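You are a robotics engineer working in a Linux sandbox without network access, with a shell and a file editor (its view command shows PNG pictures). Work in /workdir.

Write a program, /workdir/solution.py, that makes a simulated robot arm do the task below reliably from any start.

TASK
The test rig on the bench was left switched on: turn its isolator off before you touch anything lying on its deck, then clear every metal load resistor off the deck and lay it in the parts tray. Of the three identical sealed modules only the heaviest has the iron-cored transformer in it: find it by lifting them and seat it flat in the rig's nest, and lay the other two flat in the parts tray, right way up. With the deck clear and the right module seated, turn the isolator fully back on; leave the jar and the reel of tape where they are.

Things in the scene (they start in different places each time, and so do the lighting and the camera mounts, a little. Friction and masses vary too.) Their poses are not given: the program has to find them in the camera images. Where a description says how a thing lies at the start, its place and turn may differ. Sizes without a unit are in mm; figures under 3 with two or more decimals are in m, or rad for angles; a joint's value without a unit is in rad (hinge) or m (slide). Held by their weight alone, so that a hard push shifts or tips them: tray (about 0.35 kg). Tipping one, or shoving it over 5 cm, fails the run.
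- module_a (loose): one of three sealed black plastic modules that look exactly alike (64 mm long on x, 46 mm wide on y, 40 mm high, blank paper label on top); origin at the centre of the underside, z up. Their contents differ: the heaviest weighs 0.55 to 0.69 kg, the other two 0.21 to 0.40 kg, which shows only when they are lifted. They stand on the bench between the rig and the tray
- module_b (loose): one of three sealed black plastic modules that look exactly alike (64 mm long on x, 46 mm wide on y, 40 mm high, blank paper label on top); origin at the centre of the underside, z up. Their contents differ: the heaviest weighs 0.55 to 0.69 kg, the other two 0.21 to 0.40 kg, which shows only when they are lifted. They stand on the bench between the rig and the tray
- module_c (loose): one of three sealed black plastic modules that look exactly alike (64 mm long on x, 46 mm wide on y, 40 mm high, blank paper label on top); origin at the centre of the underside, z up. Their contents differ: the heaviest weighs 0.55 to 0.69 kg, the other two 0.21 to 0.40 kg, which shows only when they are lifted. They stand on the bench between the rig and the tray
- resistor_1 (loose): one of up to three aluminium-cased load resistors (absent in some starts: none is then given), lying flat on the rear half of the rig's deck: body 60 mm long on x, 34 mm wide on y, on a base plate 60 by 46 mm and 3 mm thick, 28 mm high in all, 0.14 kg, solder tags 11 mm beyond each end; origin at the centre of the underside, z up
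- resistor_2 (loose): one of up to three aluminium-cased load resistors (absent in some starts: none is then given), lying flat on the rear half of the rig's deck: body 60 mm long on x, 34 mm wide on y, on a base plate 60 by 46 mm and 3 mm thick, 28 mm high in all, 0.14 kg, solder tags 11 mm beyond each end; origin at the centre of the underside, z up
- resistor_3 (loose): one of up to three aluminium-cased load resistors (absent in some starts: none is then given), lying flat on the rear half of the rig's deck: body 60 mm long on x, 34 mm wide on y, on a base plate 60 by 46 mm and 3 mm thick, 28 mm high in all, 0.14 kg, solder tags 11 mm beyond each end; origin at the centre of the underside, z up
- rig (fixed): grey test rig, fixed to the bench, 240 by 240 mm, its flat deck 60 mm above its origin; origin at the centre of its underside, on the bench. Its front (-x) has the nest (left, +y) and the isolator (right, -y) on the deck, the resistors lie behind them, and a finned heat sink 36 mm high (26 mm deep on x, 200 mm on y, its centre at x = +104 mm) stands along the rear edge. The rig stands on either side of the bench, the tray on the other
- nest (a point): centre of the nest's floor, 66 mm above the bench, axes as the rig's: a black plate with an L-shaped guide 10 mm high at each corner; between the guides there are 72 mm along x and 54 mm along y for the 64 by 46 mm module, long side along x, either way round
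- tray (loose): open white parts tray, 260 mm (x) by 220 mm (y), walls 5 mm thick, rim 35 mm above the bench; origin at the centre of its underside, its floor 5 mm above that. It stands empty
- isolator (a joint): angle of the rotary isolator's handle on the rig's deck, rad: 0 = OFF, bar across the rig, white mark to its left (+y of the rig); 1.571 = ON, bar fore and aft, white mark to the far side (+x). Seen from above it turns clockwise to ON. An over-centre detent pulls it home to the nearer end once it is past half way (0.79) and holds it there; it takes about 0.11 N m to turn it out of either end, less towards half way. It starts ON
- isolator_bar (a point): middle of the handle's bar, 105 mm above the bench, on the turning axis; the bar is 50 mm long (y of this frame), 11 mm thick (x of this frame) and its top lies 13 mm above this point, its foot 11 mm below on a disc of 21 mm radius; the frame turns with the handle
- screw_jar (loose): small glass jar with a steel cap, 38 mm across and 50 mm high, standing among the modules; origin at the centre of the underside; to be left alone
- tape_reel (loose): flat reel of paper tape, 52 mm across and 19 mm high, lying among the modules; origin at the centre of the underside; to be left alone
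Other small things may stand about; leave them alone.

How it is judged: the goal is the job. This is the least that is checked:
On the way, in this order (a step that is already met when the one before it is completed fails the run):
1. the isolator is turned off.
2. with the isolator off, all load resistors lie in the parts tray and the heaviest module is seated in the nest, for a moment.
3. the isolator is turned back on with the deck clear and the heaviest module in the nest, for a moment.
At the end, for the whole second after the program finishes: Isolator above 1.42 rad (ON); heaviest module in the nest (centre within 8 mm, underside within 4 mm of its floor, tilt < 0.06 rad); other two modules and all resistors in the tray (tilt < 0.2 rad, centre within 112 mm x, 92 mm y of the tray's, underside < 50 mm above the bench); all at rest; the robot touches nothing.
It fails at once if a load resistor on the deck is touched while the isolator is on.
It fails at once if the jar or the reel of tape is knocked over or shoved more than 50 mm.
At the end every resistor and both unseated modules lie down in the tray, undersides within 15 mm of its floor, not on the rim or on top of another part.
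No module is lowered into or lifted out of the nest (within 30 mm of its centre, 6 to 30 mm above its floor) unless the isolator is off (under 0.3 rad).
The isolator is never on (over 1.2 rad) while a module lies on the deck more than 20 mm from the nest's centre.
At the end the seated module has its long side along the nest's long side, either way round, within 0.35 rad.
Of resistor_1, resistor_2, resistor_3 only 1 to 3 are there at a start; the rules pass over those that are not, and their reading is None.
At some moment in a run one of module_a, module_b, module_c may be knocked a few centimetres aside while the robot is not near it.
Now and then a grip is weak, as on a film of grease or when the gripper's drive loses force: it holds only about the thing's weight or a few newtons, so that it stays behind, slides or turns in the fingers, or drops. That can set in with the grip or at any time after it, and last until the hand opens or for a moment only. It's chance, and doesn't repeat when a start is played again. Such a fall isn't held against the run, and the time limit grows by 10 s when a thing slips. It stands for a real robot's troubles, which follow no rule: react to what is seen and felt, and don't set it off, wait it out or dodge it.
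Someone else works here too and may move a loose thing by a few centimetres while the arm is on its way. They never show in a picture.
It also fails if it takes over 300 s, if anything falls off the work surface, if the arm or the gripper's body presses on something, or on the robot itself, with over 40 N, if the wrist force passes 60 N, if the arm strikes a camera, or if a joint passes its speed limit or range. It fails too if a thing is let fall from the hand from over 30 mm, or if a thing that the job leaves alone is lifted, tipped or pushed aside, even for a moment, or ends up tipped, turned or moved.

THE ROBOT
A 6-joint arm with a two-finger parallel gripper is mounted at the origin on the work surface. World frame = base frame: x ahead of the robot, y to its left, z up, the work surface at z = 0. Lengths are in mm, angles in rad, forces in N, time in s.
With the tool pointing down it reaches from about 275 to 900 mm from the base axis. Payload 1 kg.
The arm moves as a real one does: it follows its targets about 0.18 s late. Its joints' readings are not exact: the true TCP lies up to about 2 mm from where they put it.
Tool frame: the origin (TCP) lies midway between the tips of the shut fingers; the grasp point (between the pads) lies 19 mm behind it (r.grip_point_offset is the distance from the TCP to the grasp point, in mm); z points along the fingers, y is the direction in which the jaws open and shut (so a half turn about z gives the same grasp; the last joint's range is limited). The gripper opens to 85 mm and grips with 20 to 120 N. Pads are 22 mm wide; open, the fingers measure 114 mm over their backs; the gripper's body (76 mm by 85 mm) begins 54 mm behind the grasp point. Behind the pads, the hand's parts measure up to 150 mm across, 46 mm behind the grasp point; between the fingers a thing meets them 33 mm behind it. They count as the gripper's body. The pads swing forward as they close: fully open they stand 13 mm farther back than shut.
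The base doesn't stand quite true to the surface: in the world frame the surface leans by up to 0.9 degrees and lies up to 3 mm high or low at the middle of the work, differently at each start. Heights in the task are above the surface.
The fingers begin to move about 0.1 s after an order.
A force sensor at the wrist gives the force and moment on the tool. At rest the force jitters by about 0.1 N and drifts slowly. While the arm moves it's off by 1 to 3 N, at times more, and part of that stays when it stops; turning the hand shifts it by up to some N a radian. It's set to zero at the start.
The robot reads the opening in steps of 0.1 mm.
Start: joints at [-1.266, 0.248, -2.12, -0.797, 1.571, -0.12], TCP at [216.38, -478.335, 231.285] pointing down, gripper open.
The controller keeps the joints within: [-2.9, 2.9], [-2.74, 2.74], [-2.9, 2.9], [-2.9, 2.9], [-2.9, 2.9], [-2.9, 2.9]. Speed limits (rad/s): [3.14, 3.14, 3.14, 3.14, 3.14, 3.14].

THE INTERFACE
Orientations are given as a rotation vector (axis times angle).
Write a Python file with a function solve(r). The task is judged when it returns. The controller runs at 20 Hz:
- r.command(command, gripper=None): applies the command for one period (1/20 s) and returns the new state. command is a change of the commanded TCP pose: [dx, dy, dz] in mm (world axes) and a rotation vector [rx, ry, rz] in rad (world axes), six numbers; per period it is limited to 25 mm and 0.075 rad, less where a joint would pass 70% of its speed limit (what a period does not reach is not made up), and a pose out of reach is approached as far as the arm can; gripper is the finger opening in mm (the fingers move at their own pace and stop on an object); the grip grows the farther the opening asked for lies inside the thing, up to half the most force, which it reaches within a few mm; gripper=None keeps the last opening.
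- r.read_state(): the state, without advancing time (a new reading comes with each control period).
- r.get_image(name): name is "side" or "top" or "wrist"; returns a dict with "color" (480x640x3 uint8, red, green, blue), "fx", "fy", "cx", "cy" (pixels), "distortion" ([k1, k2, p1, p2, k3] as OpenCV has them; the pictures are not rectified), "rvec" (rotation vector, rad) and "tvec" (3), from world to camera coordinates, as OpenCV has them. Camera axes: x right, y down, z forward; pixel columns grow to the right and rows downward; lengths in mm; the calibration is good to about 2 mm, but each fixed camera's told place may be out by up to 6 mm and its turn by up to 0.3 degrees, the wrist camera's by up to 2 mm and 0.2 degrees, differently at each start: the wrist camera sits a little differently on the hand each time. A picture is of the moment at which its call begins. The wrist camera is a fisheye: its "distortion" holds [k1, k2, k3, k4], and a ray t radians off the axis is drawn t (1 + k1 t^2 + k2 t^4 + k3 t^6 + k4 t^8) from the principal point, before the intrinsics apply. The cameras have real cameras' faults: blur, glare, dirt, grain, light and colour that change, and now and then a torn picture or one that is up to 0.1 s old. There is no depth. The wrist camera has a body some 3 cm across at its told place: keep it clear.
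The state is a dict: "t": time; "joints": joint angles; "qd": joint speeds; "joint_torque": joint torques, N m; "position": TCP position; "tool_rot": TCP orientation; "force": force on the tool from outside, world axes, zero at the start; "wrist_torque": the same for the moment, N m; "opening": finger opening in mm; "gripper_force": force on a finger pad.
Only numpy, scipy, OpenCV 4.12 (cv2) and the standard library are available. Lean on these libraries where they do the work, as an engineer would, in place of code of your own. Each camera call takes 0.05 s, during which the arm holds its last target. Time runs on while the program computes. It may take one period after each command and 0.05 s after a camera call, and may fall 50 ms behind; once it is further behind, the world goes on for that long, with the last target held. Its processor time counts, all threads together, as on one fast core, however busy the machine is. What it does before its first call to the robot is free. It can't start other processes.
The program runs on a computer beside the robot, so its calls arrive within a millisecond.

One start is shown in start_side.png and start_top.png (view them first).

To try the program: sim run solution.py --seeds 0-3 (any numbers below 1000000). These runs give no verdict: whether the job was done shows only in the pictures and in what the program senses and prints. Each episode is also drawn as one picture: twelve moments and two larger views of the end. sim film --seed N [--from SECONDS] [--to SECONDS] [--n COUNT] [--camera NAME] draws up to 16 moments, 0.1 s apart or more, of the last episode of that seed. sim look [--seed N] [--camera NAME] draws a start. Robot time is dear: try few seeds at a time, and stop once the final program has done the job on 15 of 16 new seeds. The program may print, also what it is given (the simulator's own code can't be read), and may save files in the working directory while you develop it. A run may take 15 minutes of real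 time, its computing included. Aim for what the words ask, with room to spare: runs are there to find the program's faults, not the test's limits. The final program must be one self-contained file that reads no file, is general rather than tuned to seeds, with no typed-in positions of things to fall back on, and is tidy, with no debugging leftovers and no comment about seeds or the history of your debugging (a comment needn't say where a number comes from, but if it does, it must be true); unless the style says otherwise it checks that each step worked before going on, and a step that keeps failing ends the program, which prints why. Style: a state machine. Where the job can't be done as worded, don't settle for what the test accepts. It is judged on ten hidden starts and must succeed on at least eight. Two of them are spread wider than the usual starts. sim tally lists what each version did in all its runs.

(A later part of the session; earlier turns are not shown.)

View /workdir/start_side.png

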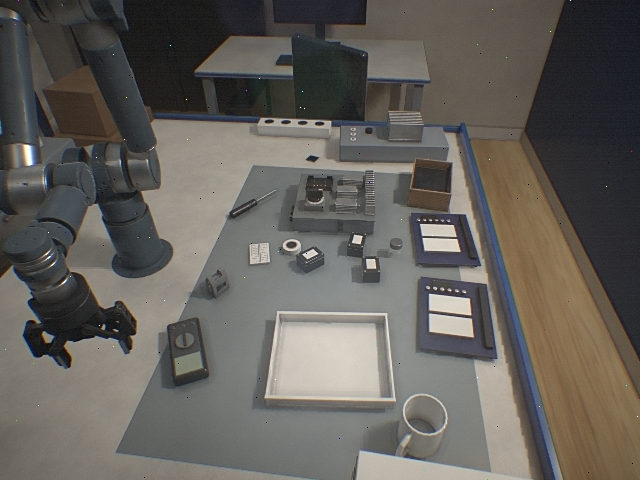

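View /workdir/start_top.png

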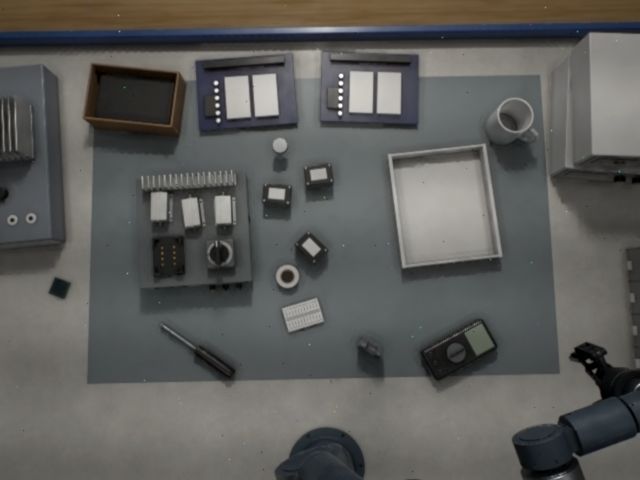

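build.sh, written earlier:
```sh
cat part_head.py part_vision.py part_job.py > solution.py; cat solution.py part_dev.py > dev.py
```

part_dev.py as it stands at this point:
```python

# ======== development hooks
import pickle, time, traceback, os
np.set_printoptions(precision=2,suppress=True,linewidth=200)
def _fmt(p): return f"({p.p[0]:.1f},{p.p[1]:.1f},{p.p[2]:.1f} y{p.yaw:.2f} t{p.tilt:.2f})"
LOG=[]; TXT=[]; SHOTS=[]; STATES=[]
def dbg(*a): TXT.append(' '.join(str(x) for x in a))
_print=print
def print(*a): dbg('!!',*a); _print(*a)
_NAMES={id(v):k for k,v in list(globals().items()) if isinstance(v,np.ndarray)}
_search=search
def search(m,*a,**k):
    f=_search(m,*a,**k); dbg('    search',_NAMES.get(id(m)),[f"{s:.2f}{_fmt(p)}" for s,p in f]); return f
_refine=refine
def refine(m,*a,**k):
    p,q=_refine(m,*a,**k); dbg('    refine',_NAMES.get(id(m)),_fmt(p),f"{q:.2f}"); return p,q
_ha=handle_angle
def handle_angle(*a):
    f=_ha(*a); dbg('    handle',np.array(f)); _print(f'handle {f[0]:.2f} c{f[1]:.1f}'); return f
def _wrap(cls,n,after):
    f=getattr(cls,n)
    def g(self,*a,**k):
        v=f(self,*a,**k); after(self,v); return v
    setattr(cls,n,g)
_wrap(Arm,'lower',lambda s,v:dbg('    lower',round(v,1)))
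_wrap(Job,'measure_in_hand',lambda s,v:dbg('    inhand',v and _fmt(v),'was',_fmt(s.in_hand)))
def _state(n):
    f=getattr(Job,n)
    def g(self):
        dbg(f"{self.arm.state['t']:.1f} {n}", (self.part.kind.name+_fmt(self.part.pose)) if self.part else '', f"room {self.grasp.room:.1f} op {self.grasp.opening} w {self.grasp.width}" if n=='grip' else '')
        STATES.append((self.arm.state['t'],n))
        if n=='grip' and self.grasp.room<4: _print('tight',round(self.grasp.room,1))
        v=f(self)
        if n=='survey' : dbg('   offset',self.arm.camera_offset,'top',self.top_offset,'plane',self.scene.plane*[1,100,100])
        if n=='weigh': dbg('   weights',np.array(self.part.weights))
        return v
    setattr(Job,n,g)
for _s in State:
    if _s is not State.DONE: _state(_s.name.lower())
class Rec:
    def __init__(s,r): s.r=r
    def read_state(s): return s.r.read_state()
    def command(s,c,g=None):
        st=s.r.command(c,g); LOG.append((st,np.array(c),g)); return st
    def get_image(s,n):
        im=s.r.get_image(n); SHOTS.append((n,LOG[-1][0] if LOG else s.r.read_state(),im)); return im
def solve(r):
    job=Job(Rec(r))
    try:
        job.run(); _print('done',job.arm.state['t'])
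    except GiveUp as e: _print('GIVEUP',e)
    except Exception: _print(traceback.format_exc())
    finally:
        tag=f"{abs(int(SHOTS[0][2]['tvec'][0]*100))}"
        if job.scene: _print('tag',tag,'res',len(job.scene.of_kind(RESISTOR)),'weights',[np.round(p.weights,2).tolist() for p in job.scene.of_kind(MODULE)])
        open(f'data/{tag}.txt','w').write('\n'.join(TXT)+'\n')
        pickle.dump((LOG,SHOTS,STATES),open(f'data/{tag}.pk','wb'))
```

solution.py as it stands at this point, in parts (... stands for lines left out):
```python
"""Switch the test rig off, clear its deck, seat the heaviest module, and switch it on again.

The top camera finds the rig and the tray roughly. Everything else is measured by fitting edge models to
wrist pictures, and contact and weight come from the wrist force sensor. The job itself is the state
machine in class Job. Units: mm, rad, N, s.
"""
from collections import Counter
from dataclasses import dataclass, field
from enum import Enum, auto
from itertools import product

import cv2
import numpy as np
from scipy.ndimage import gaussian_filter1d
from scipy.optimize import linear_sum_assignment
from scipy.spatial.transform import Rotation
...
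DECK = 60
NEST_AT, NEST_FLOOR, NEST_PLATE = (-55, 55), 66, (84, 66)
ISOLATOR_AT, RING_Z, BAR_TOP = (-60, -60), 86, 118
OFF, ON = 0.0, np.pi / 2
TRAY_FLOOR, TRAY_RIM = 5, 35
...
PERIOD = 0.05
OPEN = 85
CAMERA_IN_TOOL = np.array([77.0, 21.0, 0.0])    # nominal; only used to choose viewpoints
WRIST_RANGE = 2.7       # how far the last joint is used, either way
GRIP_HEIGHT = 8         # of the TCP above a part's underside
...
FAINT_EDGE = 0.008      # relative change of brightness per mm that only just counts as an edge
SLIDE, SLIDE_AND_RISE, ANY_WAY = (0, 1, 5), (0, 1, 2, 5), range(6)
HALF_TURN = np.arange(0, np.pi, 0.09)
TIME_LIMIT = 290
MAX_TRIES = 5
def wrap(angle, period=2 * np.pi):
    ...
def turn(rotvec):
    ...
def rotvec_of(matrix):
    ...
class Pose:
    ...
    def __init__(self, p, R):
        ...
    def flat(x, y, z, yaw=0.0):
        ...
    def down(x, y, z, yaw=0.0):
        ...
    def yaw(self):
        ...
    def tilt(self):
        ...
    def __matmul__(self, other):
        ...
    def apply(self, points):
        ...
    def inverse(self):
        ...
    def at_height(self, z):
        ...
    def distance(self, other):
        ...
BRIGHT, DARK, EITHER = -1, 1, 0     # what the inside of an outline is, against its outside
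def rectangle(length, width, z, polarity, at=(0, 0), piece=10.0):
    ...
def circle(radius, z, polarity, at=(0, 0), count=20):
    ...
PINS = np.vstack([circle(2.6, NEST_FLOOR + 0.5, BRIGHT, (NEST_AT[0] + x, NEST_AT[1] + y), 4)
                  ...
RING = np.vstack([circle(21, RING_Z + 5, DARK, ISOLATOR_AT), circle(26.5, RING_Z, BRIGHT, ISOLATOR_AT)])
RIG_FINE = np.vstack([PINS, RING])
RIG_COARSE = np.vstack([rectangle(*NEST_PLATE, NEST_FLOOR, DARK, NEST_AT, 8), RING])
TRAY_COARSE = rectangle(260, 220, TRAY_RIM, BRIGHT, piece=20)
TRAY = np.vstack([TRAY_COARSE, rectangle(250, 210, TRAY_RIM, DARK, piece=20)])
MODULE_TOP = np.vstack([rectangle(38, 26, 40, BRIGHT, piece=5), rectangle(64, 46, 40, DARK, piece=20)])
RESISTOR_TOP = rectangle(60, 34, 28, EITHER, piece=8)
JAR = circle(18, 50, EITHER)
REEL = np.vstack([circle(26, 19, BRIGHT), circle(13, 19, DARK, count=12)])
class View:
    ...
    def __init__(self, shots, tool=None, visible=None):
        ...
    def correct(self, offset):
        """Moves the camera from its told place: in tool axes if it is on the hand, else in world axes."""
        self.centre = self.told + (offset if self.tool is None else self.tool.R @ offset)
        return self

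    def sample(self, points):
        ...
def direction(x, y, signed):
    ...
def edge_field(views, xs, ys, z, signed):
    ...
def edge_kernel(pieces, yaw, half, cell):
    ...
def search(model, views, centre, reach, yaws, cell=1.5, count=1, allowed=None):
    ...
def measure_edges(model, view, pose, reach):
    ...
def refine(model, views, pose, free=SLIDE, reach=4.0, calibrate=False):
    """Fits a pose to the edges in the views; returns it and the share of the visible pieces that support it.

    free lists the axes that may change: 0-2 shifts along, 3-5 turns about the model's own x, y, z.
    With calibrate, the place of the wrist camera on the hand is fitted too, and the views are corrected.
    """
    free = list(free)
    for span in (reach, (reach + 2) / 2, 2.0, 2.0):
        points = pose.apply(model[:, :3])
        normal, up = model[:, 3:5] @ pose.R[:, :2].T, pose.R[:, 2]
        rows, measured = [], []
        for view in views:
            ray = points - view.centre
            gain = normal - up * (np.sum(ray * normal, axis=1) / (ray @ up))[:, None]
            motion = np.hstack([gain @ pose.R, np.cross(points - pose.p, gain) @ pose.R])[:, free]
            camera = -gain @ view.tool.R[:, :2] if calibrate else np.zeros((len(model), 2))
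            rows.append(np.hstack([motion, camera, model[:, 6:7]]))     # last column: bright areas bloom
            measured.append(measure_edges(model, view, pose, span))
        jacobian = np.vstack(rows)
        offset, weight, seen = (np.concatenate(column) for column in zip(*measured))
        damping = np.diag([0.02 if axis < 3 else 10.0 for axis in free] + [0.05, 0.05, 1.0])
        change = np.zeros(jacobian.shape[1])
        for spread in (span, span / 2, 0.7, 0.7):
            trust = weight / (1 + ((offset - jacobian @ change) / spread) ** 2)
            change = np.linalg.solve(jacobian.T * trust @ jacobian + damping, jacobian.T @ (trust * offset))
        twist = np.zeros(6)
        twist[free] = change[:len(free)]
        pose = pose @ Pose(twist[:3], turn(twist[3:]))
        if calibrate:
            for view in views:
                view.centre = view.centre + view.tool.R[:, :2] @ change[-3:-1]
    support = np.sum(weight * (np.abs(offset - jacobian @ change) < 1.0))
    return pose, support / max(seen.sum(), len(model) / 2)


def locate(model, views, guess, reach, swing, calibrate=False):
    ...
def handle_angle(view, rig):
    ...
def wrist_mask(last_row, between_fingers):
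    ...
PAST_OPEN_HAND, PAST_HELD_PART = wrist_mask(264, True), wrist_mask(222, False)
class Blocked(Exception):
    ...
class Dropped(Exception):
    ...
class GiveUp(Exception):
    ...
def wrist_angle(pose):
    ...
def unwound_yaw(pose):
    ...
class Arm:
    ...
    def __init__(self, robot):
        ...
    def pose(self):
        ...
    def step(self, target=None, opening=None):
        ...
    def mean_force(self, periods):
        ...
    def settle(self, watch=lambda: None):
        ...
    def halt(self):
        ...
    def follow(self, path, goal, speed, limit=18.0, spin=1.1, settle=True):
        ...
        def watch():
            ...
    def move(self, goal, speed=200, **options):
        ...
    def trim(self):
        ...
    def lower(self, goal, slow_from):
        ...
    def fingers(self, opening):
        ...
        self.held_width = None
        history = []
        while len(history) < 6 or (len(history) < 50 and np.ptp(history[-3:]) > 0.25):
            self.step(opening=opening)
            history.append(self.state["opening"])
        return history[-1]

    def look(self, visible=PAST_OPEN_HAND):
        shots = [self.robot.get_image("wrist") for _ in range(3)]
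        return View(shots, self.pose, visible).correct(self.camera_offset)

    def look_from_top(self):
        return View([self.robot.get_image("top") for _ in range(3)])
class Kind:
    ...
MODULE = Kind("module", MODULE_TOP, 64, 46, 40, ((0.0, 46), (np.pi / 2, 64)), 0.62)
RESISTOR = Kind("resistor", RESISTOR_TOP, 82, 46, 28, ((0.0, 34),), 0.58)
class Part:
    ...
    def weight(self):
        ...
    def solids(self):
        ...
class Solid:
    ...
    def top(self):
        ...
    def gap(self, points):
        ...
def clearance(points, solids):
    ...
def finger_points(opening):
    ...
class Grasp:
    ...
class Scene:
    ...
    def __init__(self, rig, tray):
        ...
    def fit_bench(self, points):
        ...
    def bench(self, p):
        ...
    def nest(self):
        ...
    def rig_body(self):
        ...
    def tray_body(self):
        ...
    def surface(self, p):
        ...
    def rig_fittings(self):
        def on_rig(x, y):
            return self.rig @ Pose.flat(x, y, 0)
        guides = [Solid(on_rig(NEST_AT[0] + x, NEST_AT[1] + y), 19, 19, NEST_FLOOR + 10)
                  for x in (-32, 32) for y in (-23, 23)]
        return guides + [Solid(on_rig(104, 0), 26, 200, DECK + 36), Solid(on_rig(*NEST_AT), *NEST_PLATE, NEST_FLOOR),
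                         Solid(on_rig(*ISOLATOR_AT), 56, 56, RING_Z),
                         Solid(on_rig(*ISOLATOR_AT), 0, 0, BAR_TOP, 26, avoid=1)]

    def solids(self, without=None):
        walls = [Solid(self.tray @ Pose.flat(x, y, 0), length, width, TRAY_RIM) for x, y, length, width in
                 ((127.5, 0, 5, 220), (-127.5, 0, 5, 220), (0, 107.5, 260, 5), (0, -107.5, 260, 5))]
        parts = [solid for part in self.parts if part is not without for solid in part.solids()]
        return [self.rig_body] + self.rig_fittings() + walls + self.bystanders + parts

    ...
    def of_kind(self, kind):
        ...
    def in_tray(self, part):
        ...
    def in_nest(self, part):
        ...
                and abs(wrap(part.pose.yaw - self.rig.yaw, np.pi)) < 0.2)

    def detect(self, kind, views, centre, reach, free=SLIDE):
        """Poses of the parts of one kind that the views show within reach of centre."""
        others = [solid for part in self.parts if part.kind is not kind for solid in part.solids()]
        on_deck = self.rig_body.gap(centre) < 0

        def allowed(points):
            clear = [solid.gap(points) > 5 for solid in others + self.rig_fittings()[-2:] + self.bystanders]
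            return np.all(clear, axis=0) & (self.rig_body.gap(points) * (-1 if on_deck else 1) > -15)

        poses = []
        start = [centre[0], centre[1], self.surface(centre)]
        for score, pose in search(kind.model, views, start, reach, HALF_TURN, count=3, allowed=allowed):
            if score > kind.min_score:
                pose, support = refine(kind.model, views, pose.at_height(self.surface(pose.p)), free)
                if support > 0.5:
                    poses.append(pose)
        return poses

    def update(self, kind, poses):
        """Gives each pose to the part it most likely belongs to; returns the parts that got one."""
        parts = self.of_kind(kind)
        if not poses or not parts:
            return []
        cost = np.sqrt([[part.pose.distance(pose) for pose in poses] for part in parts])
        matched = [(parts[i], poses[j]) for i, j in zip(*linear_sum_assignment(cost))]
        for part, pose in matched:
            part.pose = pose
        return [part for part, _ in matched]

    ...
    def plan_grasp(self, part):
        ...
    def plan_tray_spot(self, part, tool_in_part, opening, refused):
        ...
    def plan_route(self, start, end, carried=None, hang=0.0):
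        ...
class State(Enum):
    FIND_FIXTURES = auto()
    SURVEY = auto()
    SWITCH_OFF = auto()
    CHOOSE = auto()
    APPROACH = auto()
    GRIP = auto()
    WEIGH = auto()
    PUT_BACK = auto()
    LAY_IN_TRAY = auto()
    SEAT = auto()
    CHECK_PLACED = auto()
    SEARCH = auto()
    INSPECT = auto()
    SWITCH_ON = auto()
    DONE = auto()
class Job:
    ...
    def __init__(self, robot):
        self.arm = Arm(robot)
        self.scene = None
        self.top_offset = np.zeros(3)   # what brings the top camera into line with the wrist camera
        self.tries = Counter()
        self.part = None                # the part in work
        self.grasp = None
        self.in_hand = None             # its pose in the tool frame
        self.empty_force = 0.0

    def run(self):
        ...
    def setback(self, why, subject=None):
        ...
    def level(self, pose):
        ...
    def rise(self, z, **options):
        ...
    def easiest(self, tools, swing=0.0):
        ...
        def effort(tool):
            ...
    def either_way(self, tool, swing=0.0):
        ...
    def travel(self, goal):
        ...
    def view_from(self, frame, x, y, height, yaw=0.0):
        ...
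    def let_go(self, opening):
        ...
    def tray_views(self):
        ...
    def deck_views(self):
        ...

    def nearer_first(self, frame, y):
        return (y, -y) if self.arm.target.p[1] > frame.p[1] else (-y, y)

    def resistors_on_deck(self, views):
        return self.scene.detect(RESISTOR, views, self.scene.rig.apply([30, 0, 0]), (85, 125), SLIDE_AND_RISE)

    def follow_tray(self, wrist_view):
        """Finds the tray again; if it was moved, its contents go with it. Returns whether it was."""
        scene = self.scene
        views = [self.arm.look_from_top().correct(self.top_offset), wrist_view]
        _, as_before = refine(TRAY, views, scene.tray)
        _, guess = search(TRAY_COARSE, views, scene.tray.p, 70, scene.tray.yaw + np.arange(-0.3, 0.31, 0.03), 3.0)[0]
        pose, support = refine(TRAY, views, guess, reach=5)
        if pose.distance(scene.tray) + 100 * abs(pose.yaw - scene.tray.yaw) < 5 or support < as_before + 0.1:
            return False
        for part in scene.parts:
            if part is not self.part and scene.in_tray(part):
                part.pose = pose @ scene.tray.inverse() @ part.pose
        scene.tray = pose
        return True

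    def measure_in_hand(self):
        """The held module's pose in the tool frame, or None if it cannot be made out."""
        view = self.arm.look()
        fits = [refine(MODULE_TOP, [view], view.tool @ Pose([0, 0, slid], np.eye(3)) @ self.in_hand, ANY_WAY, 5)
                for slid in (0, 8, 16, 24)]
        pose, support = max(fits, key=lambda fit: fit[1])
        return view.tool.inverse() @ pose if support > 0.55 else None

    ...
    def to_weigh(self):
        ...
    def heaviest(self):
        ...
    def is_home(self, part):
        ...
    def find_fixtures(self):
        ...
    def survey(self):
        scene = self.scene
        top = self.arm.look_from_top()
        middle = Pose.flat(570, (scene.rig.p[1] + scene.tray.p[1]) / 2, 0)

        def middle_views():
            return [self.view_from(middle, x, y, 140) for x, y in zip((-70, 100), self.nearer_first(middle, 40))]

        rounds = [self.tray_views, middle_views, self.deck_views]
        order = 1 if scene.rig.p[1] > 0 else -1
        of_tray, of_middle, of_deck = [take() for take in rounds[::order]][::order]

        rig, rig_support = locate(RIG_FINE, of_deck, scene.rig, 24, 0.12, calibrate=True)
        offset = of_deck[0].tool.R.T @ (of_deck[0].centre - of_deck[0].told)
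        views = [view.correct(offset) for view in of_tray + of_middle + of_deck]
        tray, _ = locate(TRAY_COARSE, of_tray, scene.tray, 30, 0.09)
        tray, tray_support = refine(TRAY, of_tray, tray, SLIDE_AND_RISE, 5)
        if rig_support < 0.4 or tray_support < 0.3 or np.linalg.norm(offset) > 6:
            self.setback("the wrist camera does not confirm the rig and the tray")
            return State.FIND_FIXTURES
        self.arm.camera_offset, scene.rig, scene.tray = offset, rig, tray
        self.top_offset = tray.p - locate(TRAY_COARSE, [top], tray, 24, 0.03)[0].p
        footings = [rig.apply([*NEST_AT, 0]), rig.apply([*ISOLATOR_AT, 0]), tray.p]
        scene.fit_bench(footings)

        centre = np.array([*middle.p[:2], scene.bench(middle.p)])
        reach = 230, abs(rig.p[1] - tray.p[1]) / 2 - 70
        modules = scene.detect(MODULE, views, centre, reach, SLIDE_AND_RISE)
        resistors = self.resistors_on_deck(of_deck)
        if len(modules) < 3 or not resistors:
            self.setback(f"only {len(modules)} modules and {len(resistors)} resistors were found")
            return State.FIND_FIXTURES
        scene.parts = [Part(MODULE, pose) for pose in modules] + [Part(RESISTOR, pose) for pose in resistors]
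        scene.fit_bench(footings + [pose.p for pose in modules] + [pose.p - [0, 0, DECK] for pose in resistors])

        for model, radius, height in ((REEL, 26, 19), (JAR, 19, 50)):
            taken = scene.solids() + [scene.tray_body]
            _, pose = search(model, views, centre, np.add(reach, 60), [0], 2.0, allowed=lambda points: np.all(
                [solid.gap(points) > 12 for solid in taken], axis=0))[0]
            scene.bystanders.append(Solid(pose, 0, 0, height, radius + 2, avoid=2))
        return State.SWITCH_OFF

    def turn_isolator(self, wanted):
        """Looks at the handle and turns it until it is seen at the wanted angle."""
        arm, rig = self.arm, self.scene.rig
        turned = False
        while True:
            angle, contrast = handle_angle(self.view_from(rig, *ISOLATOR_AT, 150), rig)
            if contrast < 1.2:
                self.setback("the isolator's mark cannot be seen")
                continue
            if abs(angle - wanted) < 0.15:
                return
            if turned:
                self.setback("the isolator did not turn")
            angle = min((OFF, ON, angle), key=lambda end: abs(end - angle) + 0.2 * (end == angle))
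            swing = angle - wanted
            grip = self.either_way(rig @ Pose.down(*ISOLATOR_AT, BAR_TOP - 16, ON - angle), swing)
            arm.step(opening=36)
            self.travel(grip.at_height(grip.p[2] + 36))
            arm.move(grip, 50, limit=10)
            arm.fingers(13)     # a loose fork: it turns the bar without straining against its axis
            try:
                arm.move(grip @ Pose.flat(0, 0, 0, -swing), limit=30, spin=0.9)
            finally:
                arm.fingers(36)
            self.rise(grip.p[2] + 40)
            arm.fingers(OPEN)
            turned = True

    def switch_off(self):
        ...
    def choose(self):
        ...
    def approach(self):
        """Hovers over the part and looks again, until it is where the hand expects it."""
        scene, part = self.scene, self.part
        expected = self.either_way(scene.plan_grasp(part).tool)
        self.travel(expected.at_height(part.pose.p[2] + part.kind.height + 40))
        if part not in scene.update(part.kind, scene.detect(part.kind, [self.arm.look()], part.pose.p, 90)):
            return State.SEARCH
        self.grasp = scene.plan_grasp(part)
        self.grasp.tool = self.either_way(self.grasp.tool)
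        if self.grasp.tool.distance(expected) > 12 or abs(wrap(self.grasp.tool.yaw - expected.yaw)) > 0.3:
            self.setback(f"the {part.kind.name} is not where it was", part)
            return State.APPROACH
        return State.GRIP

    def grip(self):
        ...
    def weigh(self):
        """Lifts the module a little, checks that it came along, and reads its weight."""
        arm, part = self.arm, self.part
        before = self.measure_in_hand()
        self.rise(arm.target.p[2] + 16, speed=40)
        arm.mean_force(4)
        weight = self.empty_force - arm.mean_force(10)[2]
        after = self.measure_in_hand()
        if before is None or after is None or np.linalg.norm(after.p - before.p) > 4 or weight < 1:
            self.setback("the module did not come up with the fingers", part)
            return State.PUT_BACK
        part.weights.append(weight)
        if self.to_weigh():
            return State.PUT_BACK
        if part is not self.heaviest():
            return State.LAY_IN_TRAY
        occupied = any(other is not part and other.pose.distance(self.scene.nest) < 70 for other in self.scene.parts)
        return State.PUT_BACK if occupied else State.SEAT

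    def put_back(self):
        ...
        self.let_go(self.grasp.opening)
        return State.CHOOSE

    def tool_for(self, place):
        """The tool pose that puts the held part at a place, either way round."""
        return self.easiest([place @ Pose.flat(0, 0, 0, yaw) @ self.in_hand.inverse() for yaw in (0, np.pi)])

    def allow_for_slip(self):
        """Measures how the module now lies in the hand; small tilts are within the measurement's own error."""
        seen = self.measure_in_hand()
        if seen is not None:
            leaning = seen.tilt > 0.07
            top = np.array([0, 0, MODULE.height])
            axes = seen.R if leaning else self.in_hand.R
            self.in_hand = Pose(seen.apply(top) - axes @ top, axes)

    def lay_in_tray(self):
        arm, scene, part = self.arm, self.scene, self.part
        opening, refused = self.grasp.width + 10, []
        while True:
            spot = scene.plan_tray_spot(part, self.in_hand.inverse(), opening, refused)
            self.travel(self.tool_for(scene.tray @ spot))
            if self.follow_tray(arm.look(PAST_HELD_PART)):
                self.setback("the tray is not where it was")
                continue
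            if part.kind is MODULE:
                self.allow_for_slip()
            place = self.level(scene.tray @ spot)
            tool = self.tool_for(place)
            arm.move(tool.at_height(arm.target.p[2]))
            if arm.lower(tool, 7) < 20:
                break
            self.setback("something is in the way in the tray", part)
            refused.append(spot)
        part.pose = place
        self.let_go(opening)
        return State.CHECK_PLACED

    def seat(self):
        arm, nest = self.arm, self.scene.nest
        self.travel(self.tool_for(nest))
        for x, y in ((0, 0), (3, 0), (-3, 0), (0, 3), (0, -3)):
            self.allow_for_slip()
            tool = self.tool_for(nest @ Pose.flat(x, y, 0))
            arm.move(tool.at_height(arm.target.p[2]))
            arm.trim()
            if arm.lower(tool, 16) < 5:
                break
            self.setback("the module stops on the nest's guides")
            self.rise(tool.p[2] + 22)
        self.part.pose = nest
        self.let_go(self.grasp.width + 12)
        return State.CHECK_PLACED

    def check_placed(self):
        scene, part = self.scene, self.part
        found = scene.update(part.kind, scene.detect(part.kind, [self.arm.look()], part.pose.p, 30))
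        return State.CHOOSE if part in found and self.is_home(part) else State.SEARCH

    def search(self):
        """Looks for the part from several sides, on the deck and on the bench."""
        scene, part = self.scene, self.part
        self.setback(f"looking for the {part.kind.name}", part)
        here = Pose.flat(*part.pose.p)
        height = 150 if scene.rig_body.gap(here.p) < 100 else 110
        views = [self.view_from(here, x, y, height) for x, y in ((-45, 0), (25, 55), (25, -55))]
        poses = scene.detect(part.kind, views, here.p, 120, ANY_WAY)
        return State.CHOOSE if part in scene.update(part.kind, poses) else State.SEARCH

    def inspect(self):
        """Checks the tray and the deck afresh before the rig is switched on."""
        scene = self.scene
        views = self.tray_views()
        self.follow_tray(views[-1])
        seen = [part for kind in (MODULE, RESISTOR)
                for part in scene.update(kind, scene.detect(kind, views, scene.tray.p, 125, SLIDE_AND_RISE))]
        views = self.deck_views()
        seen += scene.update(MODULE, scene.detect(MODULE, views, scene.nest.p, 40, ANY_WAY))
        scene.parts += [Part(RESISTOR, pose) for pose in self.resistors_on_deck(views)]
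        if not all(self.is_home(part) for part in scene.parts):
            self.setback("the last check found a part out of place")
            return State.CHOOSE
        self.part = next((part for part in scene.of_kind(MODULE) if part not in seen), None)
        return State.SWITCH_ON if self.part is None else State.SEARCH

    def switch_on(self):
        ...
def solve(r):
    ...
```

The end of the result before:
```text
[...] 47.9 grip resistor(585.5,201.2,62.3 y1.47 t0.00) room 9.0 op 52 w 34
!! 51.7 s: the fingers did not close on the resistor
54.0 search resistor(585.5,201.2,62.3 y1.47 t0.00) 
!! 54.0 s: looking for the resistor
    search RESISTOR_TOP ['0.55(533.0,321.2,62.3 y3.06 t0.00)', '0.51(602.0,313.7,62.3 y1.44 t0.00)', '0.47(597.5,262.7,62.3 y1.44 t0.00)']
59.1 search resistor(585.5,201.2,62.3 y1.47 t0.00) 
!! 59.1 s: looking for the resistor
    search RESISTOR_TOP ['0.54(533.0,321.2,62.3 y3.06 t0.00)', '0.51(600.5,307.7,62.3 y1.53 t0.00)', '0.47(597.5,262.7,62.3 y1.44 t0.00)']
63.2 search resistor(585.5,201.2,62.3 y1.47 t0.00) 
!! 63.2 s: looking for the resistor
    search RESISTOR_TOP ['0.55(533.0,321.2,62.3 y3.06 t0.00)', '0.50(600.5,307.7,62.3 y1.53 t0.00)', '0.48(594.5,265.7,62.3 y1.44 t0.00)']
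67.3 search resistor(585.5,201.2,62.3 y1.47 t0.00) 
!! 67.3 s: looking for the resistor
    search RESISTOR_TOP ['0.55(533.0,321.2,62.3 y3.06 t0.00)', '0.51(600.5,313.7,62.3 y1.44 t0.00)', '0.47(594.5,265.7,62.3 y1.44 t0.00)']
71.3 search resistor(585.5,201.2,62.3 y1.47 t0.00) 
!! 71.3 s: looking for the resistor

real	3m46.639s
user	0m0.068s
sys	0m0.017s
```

```bash
cd /workdir; rm data/334.pk; wc -l solution.py; python3 - <<'E'
s=open('part_job.py').read()
def rep(a,b,n=1):
    global s
    assert s.count(a)>=1,a
    s=s.replace(a,b)
rep('''        self.top_offset = np.zeros(3)   # what brings the top camera into line with the wrist camera
''','')
rep('''        top = self.arm.look_from_top()
        middle''','''        middle''')
rep('''        self.top_offset = tray.p - locate(TRAY_COARSE, [top], tray, 24, 0.03)[0].p
''','')
rep('''    def follow_tray(self, wrist_view):''','''    def follow_tray(self, view):''')
rep('''        scene = self.scene
        views = [self.arm.look_from_top().correct(self.top_offset), wrist_view]
''','''        scene, views = self.scene, [view]
''')
rep('''        tray, _ = locate(TRAY_COARSE, of_tray, scene.tray, 30, 0.09)''','''        tray, _ = locate(TRAY_COARSE, of_tray, scene.tray, 70, 0.18)''')
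rep('''        while True:
            spot = scene.plan_tray_spot(part, self.in_hand.inverse(), opening, refused)
            self.travel(self.tool_for(scene.tray @ spot))
            if self.follow_tray(arm.look(PAST_HELD_PART)):
                self.setback("the tray is not where it was")
                continue
            if part.kind is MODULE:
                self.allow_for_slip()
            place = self.level(scene.tray @ spot)
            tool = self.tool_for(place)
            arm.move(tool.at_height(arm.target.p[2]))
''','''        while True:
            spot = scene.plan_tray_spot(part, self.in_hand.inverse(), opening, refused)
            axes = self.tool_for(scene.tray @ spot).R
            self.travel(Pose(scene.tray.p - 45 * axes[:, 0], axes))     # from here three sides of the tray show
            view = arm.look()
            self.follow_tray(view.within(PAST_HELD_PART))
            if part.kind is MODULE:
                self.allow_for_slip(view)
            place = self.level(scene.tray @ spot)
            tool = self.tool_for(place)
            self.travel(tool)
''')
rep('''    def allow_for_slip(self):''','''    def allow_for_slip(self, view):''')
rep('''        seen = self.measure_in_hand()
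        if seen is''','''        seen = self.measure_in_hand(view)
        if seen is''')
rep('''    def measure_in_hand(self):''','''    def measure_in_hand(self, view):''')
rep('''        view = self.arm.look()
        fits''','''        fits''')
rep("self.measure_in_hand()","self.measure_in_hand(arm.look())")
rep("self.allow_for_slip()","self.allow_for_slip(arm.look())")
rep('''    def look(self, visible=PAST_OPEN_HAND):''','''    def look(self):''')
rep("View(shots, self.pose, visible)","View(shots, self.pose, PAST_OPEN_HAND)")
rep('''        """Finds the tray again; if it was moved, its contents go with it. Returns whether it was."""''','''        """Finds the tray again; if it was moved, its contents go with it."""''')
rep('''support < as_before + 0.1:
            return False''','''support < as_before + 0.1:
            return''')
rep('''        scene.tray = pose
        return True''','''        scene.tray = pose''')
# detection
rep('''        def allowed(points):
            clear = [solid.gap(points) > 5 for solid in others + self.rig_fittings()[-2:] + self.bystanders]''','''        def allowed(points):
            clear = [solid.gap(points) > 10 for solid in others + self.rig_fittings() + self.bystanders]''')
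rep('''        def on_rig(x, y):
            return self.rig @ Pose.flat(x, y, 0)
        guides = [Solid(on_rig(NEST_AT[0] + x, NEST_AT[1] + y), 19, 19, NEST_FLOOR + 10)
                  for x in (-32, 32) for y in (-23, 23)]
        return guides + [Solid(on_rig(104, 0), 26, 200, DECK + 36), Solid(on_rig(*NEST_AT), *NEST_PLATE, NEST_FLOOR),
                         Solid(on_rig(*ISOLATOR_AT), 56, 56, RING_Z),
                         Solid(on_rig(*ISOLATOR_AT), 0, 0, BAR_TOP, 26, avoid=1)]
''','''        """The heat sink, and the isolator's housing and handle."""
        isolator = self.rig @ Pose.flat(*ISOLATOR_AT, 0)
        return [Solid(self.rig @ Pose.flat(104, 0, 0), 26, 200, DECK + 36),
                Solid(isolator, 56, 56, RING_Z), Solid(isolator, 0, 0, BAR_TOP, 26, avoid=1)]
''')
rep('''        parts = [solid for part in self.parts if part is not without for solid in part.solids()]
        return [self.rig_body] + self.rig_fittings() + walls + self.bystanders + parts''','''        nest = [Solid(self.nest @ Pose.flat(x, y, 0), 19, 19, 10) for x in (-32, 32) for y in (-23, 23)]
        nest.append(Solid(self.nest, *NEST_PLATE, 0))
        parts = [solid for part in self.parts if part is not without for solid in part.solids()]
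        return [self.rig_body] + self.rig_fittings() + nest + walls + self.bystanders + parts''')
rep("if support > 0.5:","if support > 0.4:")
rep('''    def update(self, kind, poses):
        """Gives each pose to the part it most likely belongs to; returns the parts that got one."""
        parts = self.of_kind(kind)
''','''    def track(self, kind, views, centre, reach, free=SLIDE):
        """Updates the parts last seen within reach of centre from the views; returns those that were found."""
        poses = self.detect(kind, views, centre, reach, free)
        parts = []
        for part in self.of_kind(kind):
            if np.abs(part.pose.p - centre)[:2].max() < reach - 5:
                parts.append(part)
            else:
                poses = [pose for pose in poses if pose.distance(part.pose) > 25]
''')
rep("scene.update(part.kind, scene.detect(part.kind, [self.arm.look()], part.pose.p, 90))","scene.track(part.kind, [self.arm.look()], part.pose.p, 80)")
rep("scene.update(part.kind, scene.detect(part.kind, [self.arm.look()], part.pose.p, 30))","scene.track(part.kind, [self.arm.look()], part.pose.p, 30)")
rep('''        poses = scene.detect(part.kind, views, here.p, 120, ANY_WAY)
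        return State.CHOOSE if part in scene.update(part.kind, poses) else State.SEARCH''','''        return State.CHOOSE if part in scene.track(part.kind, views, here.p, 120, ANY_WAY) else State.SEARCH''')
rep("scene.update(kind, scene.detect(kind, views, scene.tray.p, 125, SLIDE_AND_RISE))","scene.track(kind, views, scene.tray.p, 130, SLIDE_AND_RISE)")
rep("scene.update(MODULE, scene.detect(MODULE, views, scene.nest.p, 40, ANY_WAY))","scene.track(MODULE, views, scene.nest.p, 40, ANY_WAY)")
open('part_job.py','w').write(s)
s=open('part_vision.py').read()
rep('''        """Moves the camera from its told place: in tool axes if it is on the hand, else in world axes."""
        self.centre = self.told + (offset if self.tool is None else self.tool.R @ offset)
        return self
''','''        """Moves the wrist camera from its told place by an offset in tool axes."""
        self.centre = self.told + self.tool.R @ offset
        return self

    def within(self, visible):
        """The same view with another part of the picture in use."""
        view = copy(self)
        view.visible = visible
        return view
''')
rep("< 1.0))\n    return pose","< 1.3))\n    return pose")
open('part_vision.py','w').write(s)
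s=open('part_head.py').read()
rep("from dataclasses","from copy import copy\nfrom dataclasses")
open('part_head.py','w').write(s)
s=open('part_dev.py').read()
rep("'top',self.top_offset,","")
rep("st=s.r.command(c,g); LOG","t=time.time(); st=s.r.command(c,g); WALL[0]+=time.time()-t; LOG")
rep("im=s.r.get_image(n); SHOTS.append((n,LOG[-1][0] if LOG else s.r.read_state(),im)); return im","t=time.time(); im=s.r.get_image(n); WALL[1]+=time.time()-t; c=dict(im); c['color']=cv2.imencode('.jpg',im['color'],[1,93])[1]; SHOTS.append((n,LOG[-1][0] if LOG else s.r.read_state(),c)); return im")
rep("LOG=[];","WALL=[0,0]; LOG=[];")
rep("_print('tag',tag,","_print('tag',tag,'wall',np.round(WALL),len(SHOTS),")
open('part_dev.py','w').write(s)
E
sh build.sh; time sim run dev.py --seeds 2; cat data/334.txt | tail -n +22
```

```text
1093 solution.py
seed 2: ran (166.14 s, 2.49 s of it while the program computed)
  peaks (forces smoothed over 0.04 s; joint_speed as a share of its limit): {'wrist_N': 8.83, 'joint_speed': 0.38}; upsets: ['tray was moved 19 mm at 2.2 s', 'module_c knocked at 58.8 s']
  printed:
    handle 1.60 c2.2
    handle -0.06 c2.0
    76.7 s: the module is not where it was
    handle -0.06 c2.3
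    handle 1.60 c2.5
    done 164.6333
    tag 334 wall [350. 141.] 141 res 2 weights [[3.54, 3.41], [6.21, 6.29], [2.48]]
seed 2 drawn, picture: /workdir/pics/film_7_2.png
1 run
    search RESISTOR_TOP ['0.91(535.9,359.4,63.1 y3.06 t0.00)', '0.89(523.9,260.4,63.1 y2.70 t0.00)', '0.38(526.9,321.9,63.1 y3.06 t0.00)']
    refine RESISTOR_TOP (536.6,358.1,64.0 y3.11 t0.00) 0.88
    refine RESISTOR_TOP (522.8,261.1,63.1 y2.73 t0.00) 0.96
    search REEL ['0.98(432.0,109.5,0.4 y0.00 t0.00)']
    search JAR ['0.53(664.0,91.5,0.4 y0.00 t0.00)']
   offset [ 1.98 -0.07 -0.  ] plane [ 0.79 -0.49  0.85]
16.1 switch_off  
    handle [1.6  2.16]
    handle [-0.06  2.01]
28.0 choose  
28.0 approach resistor(522.8,261.1,63.1 y2.73 t0.00) 
    search RESISTOR_TOP ['0.91(521.3,261.1,63.1 y2.70 t0.00)', '0.57(539.3,324.1,63.1 y0.00 t0.00)', '0.52(464.3,280.6,63.1 y2.88 t0.00)']
    refine RESISTOR_TOP (522.1,260.7,63.1 y2.74 t0.00) 0.94
29.7 grip resistor(522.1,260.7,63.1 y2.74 t0.00) room 9.0 op 52 w 34
33.4 lay_in_tray resistor(522.1,260.7,63.1 y2.74 t0.00) 
    refine TRAY (554.7,-296.2,-2.3 y-0.13 t0.00) 0.61
    search TRAY_COARSE ['0.53(555.7,-299.9,-2.3 y-0.13 t0.00)']
    refine TRAY (554.2,-299.7,-2.3 y-0.13 t0.00) 0.73
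    lower -0.1
44.0 check_placed resistor(547.9,-349.3,2.8 y1.44 t0.00) 
    search RESISTOR_TOP ['0.81(550.9,-349.3,2.8 y1.44 t0.00)', '0.24(577.9,-376.3,2.8 y1.44 t0.00)', '0.19(517.9,-329.8,2.8 y1.26 t0.00)']
    refine RESISTOR_TOP (550.0,-349.5,2.8 y1.43 t0.00) 0.92
44.0 choose resistor(550.0,-349.5,2.8 y1.43 t0.00) 
44.0 approach resistor(536.6,358.1,64.0 y3.11 t0.00) 
    search RESISTOR_TOP ['0.84(536.6,358.1,63.9 y0.00 t0.00)', '0.59(488.6,343.1,63.9 y1.44 t0.00)', '0.37(563.6,289.1,63.9 y1.44 t0.00)']
    refine RESISTOR_TOP (536.2,357.5,63.9 y-0.04 t0.00) 0.92
    refine RESISTOR_TOP (487.8,344.6,64.0 y1.46 t0.00) 0.68
47.6 grip resistor(536.2,357.5,63.9 y-0.04 t0.00) room 9.0 op 52 w 34
51.2 lay_in_tray resistor(536.2,357.5,63.9 y-0.04 t0.00) 
    refine TRAY (554.2,-299.6,-2.3 y-0.13 t0.00) 0.73
    search TRAY_COARSE ['0.52(554.2,-302.7,-2.3 y-0.13 t0.00)']
    refine TRAY (554.2,-299.6,-2.3 y-0.13 t0.00) 0.73
    lower -1.1
62.5 check_placed resistor(476.5,-340.2,3.3 y1.44 t0.00) 
    search RESISTOR_TOP ['0.85(479.5,-341.7,3.3 y1.44 t0.00)', '0.28(449.5,-370.2,3.3 y3.06 t0.00)', '0.26(506.5,-370.2,3.3 y1.17 t0.00)']
    refine RESISTOR_TOP (478.6,-341.8,3.2 y1.44 t0.00) 0.94
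62.5 choose resistor(478.6,-341.8,3.2 y1.44 t0.00) 
62.5 approach module(546.3,-99.5,0.2 y0.65 t0.00) 
    search MODULE_TOP ['0.93(546.3,-99.5,-0.0 y0.63 t0.00)', '0.48(546.3,-152.0,-0.0 y3.06 t0.00)', '0.44(585.3,-33.5,-0.0 y1.62 t0.00)']
    refine MODULE_TOP (546.5,-98.3,-0.0 y0.66 t0.00) 0.96
64.7 grip module(546.5,-98.3,-0.0 y0.66 t0.00) room 9.0 op 64 w 46
69.0 weigh module(546.5,-98.3,-0.0 y0.66 t0.00) 
    refine MODULE_TOP (546.6,-94.5,2.8 y0.67 t0.10) 0.95
    refine MODULE_TOP (542.4,-100.9,-1.3 y0.64 t0.12) 0.78
    refine MODULE_TOP (544.1,-100.0,-3.4 y0.64 t0.05) 0.64
    refine MODULE_TOP (546.1,-96.6,-26.9 y0.66 t0.20) 0.30
    inhand (-1.6,3.5,5.6 y3.13 t0.10) was (0.0,0.0,8.0 y-3.14 t0.00)
    refine MODULE_TOP (546.2,-93.9,18.1 y0.67 t0.11) 0.95
    refine MODULE_TOP (546.3,-94.6,17.8 y0.67 t0.09) 0.95
    refine MODULE_TOP (543.4,-99.9,12.0 y0.64 t0.05) 0.66
    refine MODULE_TOP (548.2,-93.8,-8.5 y0.64 t0.21) 0.26
    inhand (-1.7,3.2,6.2 y3.13 t0.09) was (0.0,0.0,8.0 y-3.14 t0.00)
   weights [6.21]
70.9 put_back module(546.5,-98.3,-0.0 y0.66 t0.00) 
    lower 0.6
74.9 choose module(546.5,-98.3,-0.0 y0.66 t0.00) 
74.9 approach module(632.5,-47.8,-0.0 y1.56 t0.00) 
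    search MODULE_TOP ['0.79(604.0,-17.8,-0.0 y1.53 t0.00)', '0.63(553.0,-98.8,-0.0 y0.81 t0.00)', '0.45(641.5,-8.8,-0.0 y1.53 t0.00)']
    refine MODULE_TOP (603.1,-15.2,0.4 y1.56 t0.00) 0.93
    refine MODULE_TOP (547.6,-99.4,-0.1 y0.66 t0.00) 0.93
!! 76.7 s: the module is not where it was
76.7 approach module(603.1,-15.2,0.4 y1.56 t0.00) 
    search MODULE_TOP ['0.93(603.1,-16.7,0.4 y1.53 t0.00)', '0.73(549.1,-94.7,0.4 y0.63 t0.00)', '0.40(640.6,-9.2,0.4 y1.53 t0.00)']
    refine MODULE_TOP (603.5,-15.2,0.4 y1.56 t0.00) 0.96
    refine MODULE_TOP (547.8,-99.2,-0.0 y0.65 t0.00) 0.99
77.9 grip module(603.5,-15.2,0.4 y1.56 t0.00) room 9.0 op 64 w 46
82.1 weigh module(603.5,-15.2,0.4 y1.56 t0.00) 
    refine MODULE_TOP (603.4,-18.0,3.4 y1.55 t0.01) 0.87
    refine MODULE_TOP (603.7,-17.9,3.3 y1.54 t0.01) 0.87
    refine MODULE_TOP (608.3,-22.8,-7.2 y1.53 t0.10) 0.60
    refine MODULE_TOP (599.8,-6.1,-14.6 y1.55 t0.34) 0.48
    inhand (2.9,0.7,5.5 y-3.13 t0.01) was (0.0,0.0,8.0 y-3.14 t0.00)
    refine MODULE_TOP (600.8,-14.7,19.6 y1.57 t0.08) 0.87
    refine MODULE_TOP (602.3,-15.5,18.6 y1.56 t0.04) 0.87
    refine MODULE_TOP (607.2,-27.5,13.0 y1.53 t0.15) 0.61
    refine MODULE_TOP (601.5,-7.0,-0.6 y1.54 t0.29) 0.47
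    inhand (0.6,1.6,5.7 y3.14 t0.04) was (0.0,0.0,8.0 y-3.14 t0.00)
   weights [3.54]
84.1 put_back module(603.5,-15.2,0.4 y1.56 t0.00) 
    lower 0.4
88.1 choose module(603.5,-15.2,0.4 y1.56 t0.00) 
88.1 approach module(459.3,11.0,1.9 y2.48 t0.00) 
    search MODULE_TOP ['0.94(459.3,11.0,1.3 y2.43 t0.00)', '0.44(526.8,75.5,1.3 y2.79 t0.00)', '0.42(423.3,38.0,1.3 y0.99 t0.00)']
    refine MODULE_TOP (458.7,11.4,1.3 y2.49 t0.00) 0.88
89.8 grip module(458.7,11.4,1.3 y2.49 t0.00) room 9.0 op 64 w 46
94.1 weigh module(458.7,11.4,1.3 y2.49 t0.00) 
    refine MODULE_TOP (453.9,11.7,1.6 y2.50 t0.12) 0.85
    refine MODULE_TOP (456.1,12.1,1.3 y2.50 t0.07) 0.87
    refine MODULE_TOP (461.4,8.4,-4.2 y2.48 t0.07) 0.57
    refine MODULE_TOP (458.0,9.5,-23.1 y2.45 t0.12) 0.25
    inhand (-3.2,1.9,8.4 y3.13 t0.07) was (0.0,0.0,8.0 y-3.14 t0.00)
    refine MODULE_TOP (452.8,11.4,17.8 y2.51 t0.14) 0.88
    refine MODULE_TOP (455.0,12.0,17.2 y2.50 t0.09) 0.88
    refine MODULE_TOP (460.0,11.9,11.5 y2.49 t0.03) 0.53
    refine MODULE_TOP (456.6,8.4,-8.4 y2.45 t0.14) 0.28
    inhand (-3.5,2.2,8.1 y3.13 t0.09) was (0.0,0.0,8.0 y-3.14 t0.00)
   weights [2.48]
96.0 lay_in_tray module(458.7,11.4,1.3 y2.49 t0.00) 
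    refine TRAY (554.2,-299.8,-2.3 y-0.13 t0.00) 0.73
    search TRAY_COARSE ['0.52(554.2,-302.7,-2.3 y-0.13 t0.00)']
    refine TRAY (554.2,-299.7,-2.3 y-0.13 t0.00) 0.73
    refine MODULE_TOP (558.9,-253.1,60.2 y1.45 t0.04) 0.93
    refine MODULE_TOP (559.2,-253.4,60.0 y1.45 t0.03) 0.93
    refine MODULE_TOP (557.4,-263.0,57.4 y1.45 t0.06) 0.68
    refine MODULE_TOP (556.3,-249.1,38.8 y1.44 t0.22) 0.36
    inhand (-1.2,1.0,8.5 y3.14 t0.03) was (0.0,0.0,8.0 y-3.14 t0.00)
    lower 0.2
105.3 check_placed module(509.0,-243.5,3.9 y1.44 t0.00) 
    search MODULE_TOP ['0.89(509.0,-246.5,3.9 y1.44 t0.00)', '0.13(536.0,-273.5,3.9 y1.17 t0.00)', '0.09(479.0,-222.5,3.9 y0.00 t0.00)']
    refine MODULE_TOP (509.8,-244.0,3.9 y1.44 t0.00) 0.93
105.3 choose module(509.8,-244.0,3.9 y1.44 t0.00) 
105.3 approach module(603.5,-15.2,0.4 y1.56 t0.00) 
    search MODULE_TOP ['0.93(605.0,-16.7,0.4 y1.53 t0.00)', '0.74(549.5,-94.7,0.4 y0.63 t0.00)', '0.41(642.5,-9.2,0.4 y1.53 t0.00)']
    refine MODULE_TOP (605.0,-15.2,0.4 y1.56 t0.00) 0.96
    refine MODULE_TOP (547.9,-99.2,-0.0 y0.65 t0.00) 0.99
107.1 grip module(605.0,-15.2,0.4 y1.56 t0.00) room 9.0 op 64 w 46
111.4 weigh module(605.0,-15.2,0.4 y1.56 t0.00) 
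    refine MODULE_TOP (604.3,-17.0,3.5 y1.55 t0.02) 0.87
    refine MODULE_TOP (605.3,-18.1,3.2 y1.54 t0.02) 0.87
    refine MODULE_TOP (611.9,-22.2,-9.1 y1.52 t0.18) 0.55
    refine MODULE_TOP (601.7,-8.0,-14.4 y1.56 t0.30) 0.50
    inhand (3.0,0.5,5.5 y-3.13 t0.02) was (0.0,0.0,8.0 y-3.14 t0.00)
    refine MODULE_TOP (602.2,-14.5,19.5 y1.57 t0.08) 0.87
    refine MODULE_TOP (603.9,-15.5,18.6 y1.56 t0.04) 0.87
    refine MODULE_TOP (609.9,-26.0,13.1 y1.54 t0.14) 0.65
    refine MODULE_TOP (603.8,-9.4,0.6 y1.54 t0.25) 0.44
    inhand (0.4,1.6,5.8 y3.14 t0.04) was (0.0,0.0,8.0 y-3.14 t0.00)
   weights [3.54 3.41]
113.3 lay_in_tray module(605.0,-15.2,0.4 y1.56 t0.00) 
    refine TRAY (554.0,-299.7,-2.3 y-0.13 t0.00) 0.73
    search TRAY_COARSE ['0.52(554.2,-302.7,-2.3 y-0.13 t0.00)']
    refine TRAY (554.0,-299.7,-2.3 y-0.13 t0.00) 0.73
    refine MODULE_TOP (559.9,-253.0,65.2 y1.45 t0.06) 0.94
    refine MODULE_TOP (560.4,-253.8,64.9 y1.45 t0.04) 0.94
    refine MODULE_TOP (559.3,-263.2,60.7 y1.44 t0.05) 0.61
    refine MODULE_TOP (557.2,-251.9,42.1 y1.41 t0.16) 0.38
    inhand (-0.8,0.4,7.0 y3.14 t0.04) was (0.0,0.0,8.0 y-3.14 t0.00)
    lower 1.1
122.3 check_placed module(612.2,-256.7,3.3 y1.44 t0.00) 
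    search MODULE_TOP ['0.91(613.7,-255.2,3.3 y1.44 t0.00)', '0.26(642.2,-286.7,3.3 y1.17 t0.00)', '0.05(582.2,-231.2,3.3 y1.35 t0.00)']
    refine MODULE_TOP (614.2,-256.3,3.3 y1.44 t0.00) 0.96
122.3 choose module(614.2,-256.3,3.3 y1.44 t0.00) 
122.3 approach module(546.5,-98.3,-0.0 y0.66 t0.00) 
    search MODULE_TOP ['0.96(546.5,-98.3,-0.0 y0.63 t0.00)', '0.48(546.5,-152.3,-0.0 y3.06 t0.00)', '0.40(498.5,-146.3,-0.0 y2.97 t0.00)']
    refine MODULE_TOP (547.4,-98.3,-0.0 y0.65 t0.00) 0.99
124.2 grip module(547.4,-98.3,-0.0 y0.65 t0.00) room 9.0 op 64 w 46
128.7 weigh module(547.4,-98.3,-0.0 y0.65 t0.00) 
    refine MODULE_TOP (548.0,-94.3,2.6 y0.67 t0.10) 0.94
    refine MODULE_TOP (542.0,-101.2,0.6 y0.64 t0.12) 0.80
    refine MODULE_TOP (548.4,-99.4,-5.8 y0.65 t0.02) 0.66
    refine MODULE_TOP (547.1,-93.0,-25.2 y0.64 t0.17) 0.26
    inhand (-1.9,3.3,5.9 y3.13 t0.10) was (0.0,0.0,8.0 y-3.14 t0.00)
    refine MODULE_TOP (547.1,-93.4,18.7 y0.67 t0.12) 0.96
    refine MODULE_TOP (543.4,-101.2,13.3 y0.63 t0.13) 0.74
    refine MODULE_TOP (544.8,-99.3,11.8 y0.64 t0.04) 0.65
    refine MODULE_TOP (547.7,-92.3,-12.3 y0.64 t0.16) 0.26
    inhand (-2.2,4.1,5.2 y3.12 t0.12) was (0.0,0.0,8.0 y-3.14 t0.00)
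   weights [6.21 6.29]
130.6 seat module(547.4,-98.3,-0.0 y0.65 t0.00) 
    refine MODULE_TOP (447.0,349.3,114.9 y3.03 t0.02) 0.91
    refine MODULE_TOP (446.5,349.4,115.0 y3.03 t0.03) 0.91
    refine MODULE_TOP (458.6,354.5,105.8 y2.98 t0.26) 0.58
    refine MODULE_TOP (441.7,345.6,94.0 y3.02 t0.24) 0.37
    inhand (0.3,0.6,7.3 y3.14 t0.03) was (0.0,0.0,8.0 y-3.14 t0.00)
    lower 2.3
141.3 check_placed module(445.7,350.1,69.7 y-0.11 t0.00) 
    search MODULE_TOP ['0.75(445.7,351.6,69.7 y3.06 t0.00)', '0.23(472.7,378.6,69.7 y2.52 t0.00)', '0.09(417.2,380.1,69.7 y0.36 t0.00)']
    refine MODULE_TOP (445.8,351.1,69.7 y3.02 t0.00) 0.89
141.3 choose module(445.8,351.1,69.7 y3.02 t0.00) 
141.3 inspect  
    refine TRAY (554.9,-296.8,-2.3 y-0.13 t0.00) 0.63
    search TRAY_COARSE ['0.72(554.2,-296.7,-2.3 y-0.13 t0.00)']
    refine TRAY (554.9,-296.3,-2.3 y-0.12 t0.00) 0.63
    search MODULE_TOP ['0.95(510.7,-245.7,3.2 y1.44 t0.00)', '0.91(614.2,-257.7,3.2 y1.44 t0.00)', '0.65(474.7,-232.2,3.2 y1.35 t0.00)']
    refine MODULE_TOP (510.3,-244.5,2.6 y1.45 t0.00) 0.92
    refine MODULE_TOP (614.5,-256.5,2.8 y1.44 t0.00) 0.92
    refine MODULE_TOP (478.3,-236.3,9.8 y1.45 t0.00) 0.47
    search RESISTOR_TOP ['0.88(548.2,-349.2,3.2 y1.44 t0.00)', '0.81(480.7,-341.7,3.2 y1.44 t0.00)', '0.61(656.2,-266.7,3.2 y1.44 t0.00)']
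    refine RESISTOR_TOP (549.0,-349.1,4.3 y1.44 t0.00) 0.85
    refine RESISTOR_TOP (479.3,-342.5,1.8 y1.45 t0.00) 0.70
    refine RESISTOR_TOP (652.4,-267.7,16.7 y1.45 t0.00) 0.66
    search MODULE_TOP ['0.69(445.7,351.6,69.7 y3.06 t0.00)', '0.25(459.2,387.6,69.7 y3.06 t0.00)', '0.23(409.7,311.1,69.7 y1.44 t0.00)']
    refine MODULE_TOP (446.2,349.5,70.6 y3.03 t0.04) 0.78
    search RESISTOR_TOP ['0.46(442.9,314.4,63.3 y0.00 t0.00)', '0.27(540.4,206.4,63.3 y1.44 t0.00)', '0.26(465.4,230.4,63.3 y1.17 t0.00)']
153.9 switch_on  
    handle [-0.06  2.28]
    handle [1.6  2.49]

real	8m40.569s
user	0m0.066s
sys	0m0.030s
```

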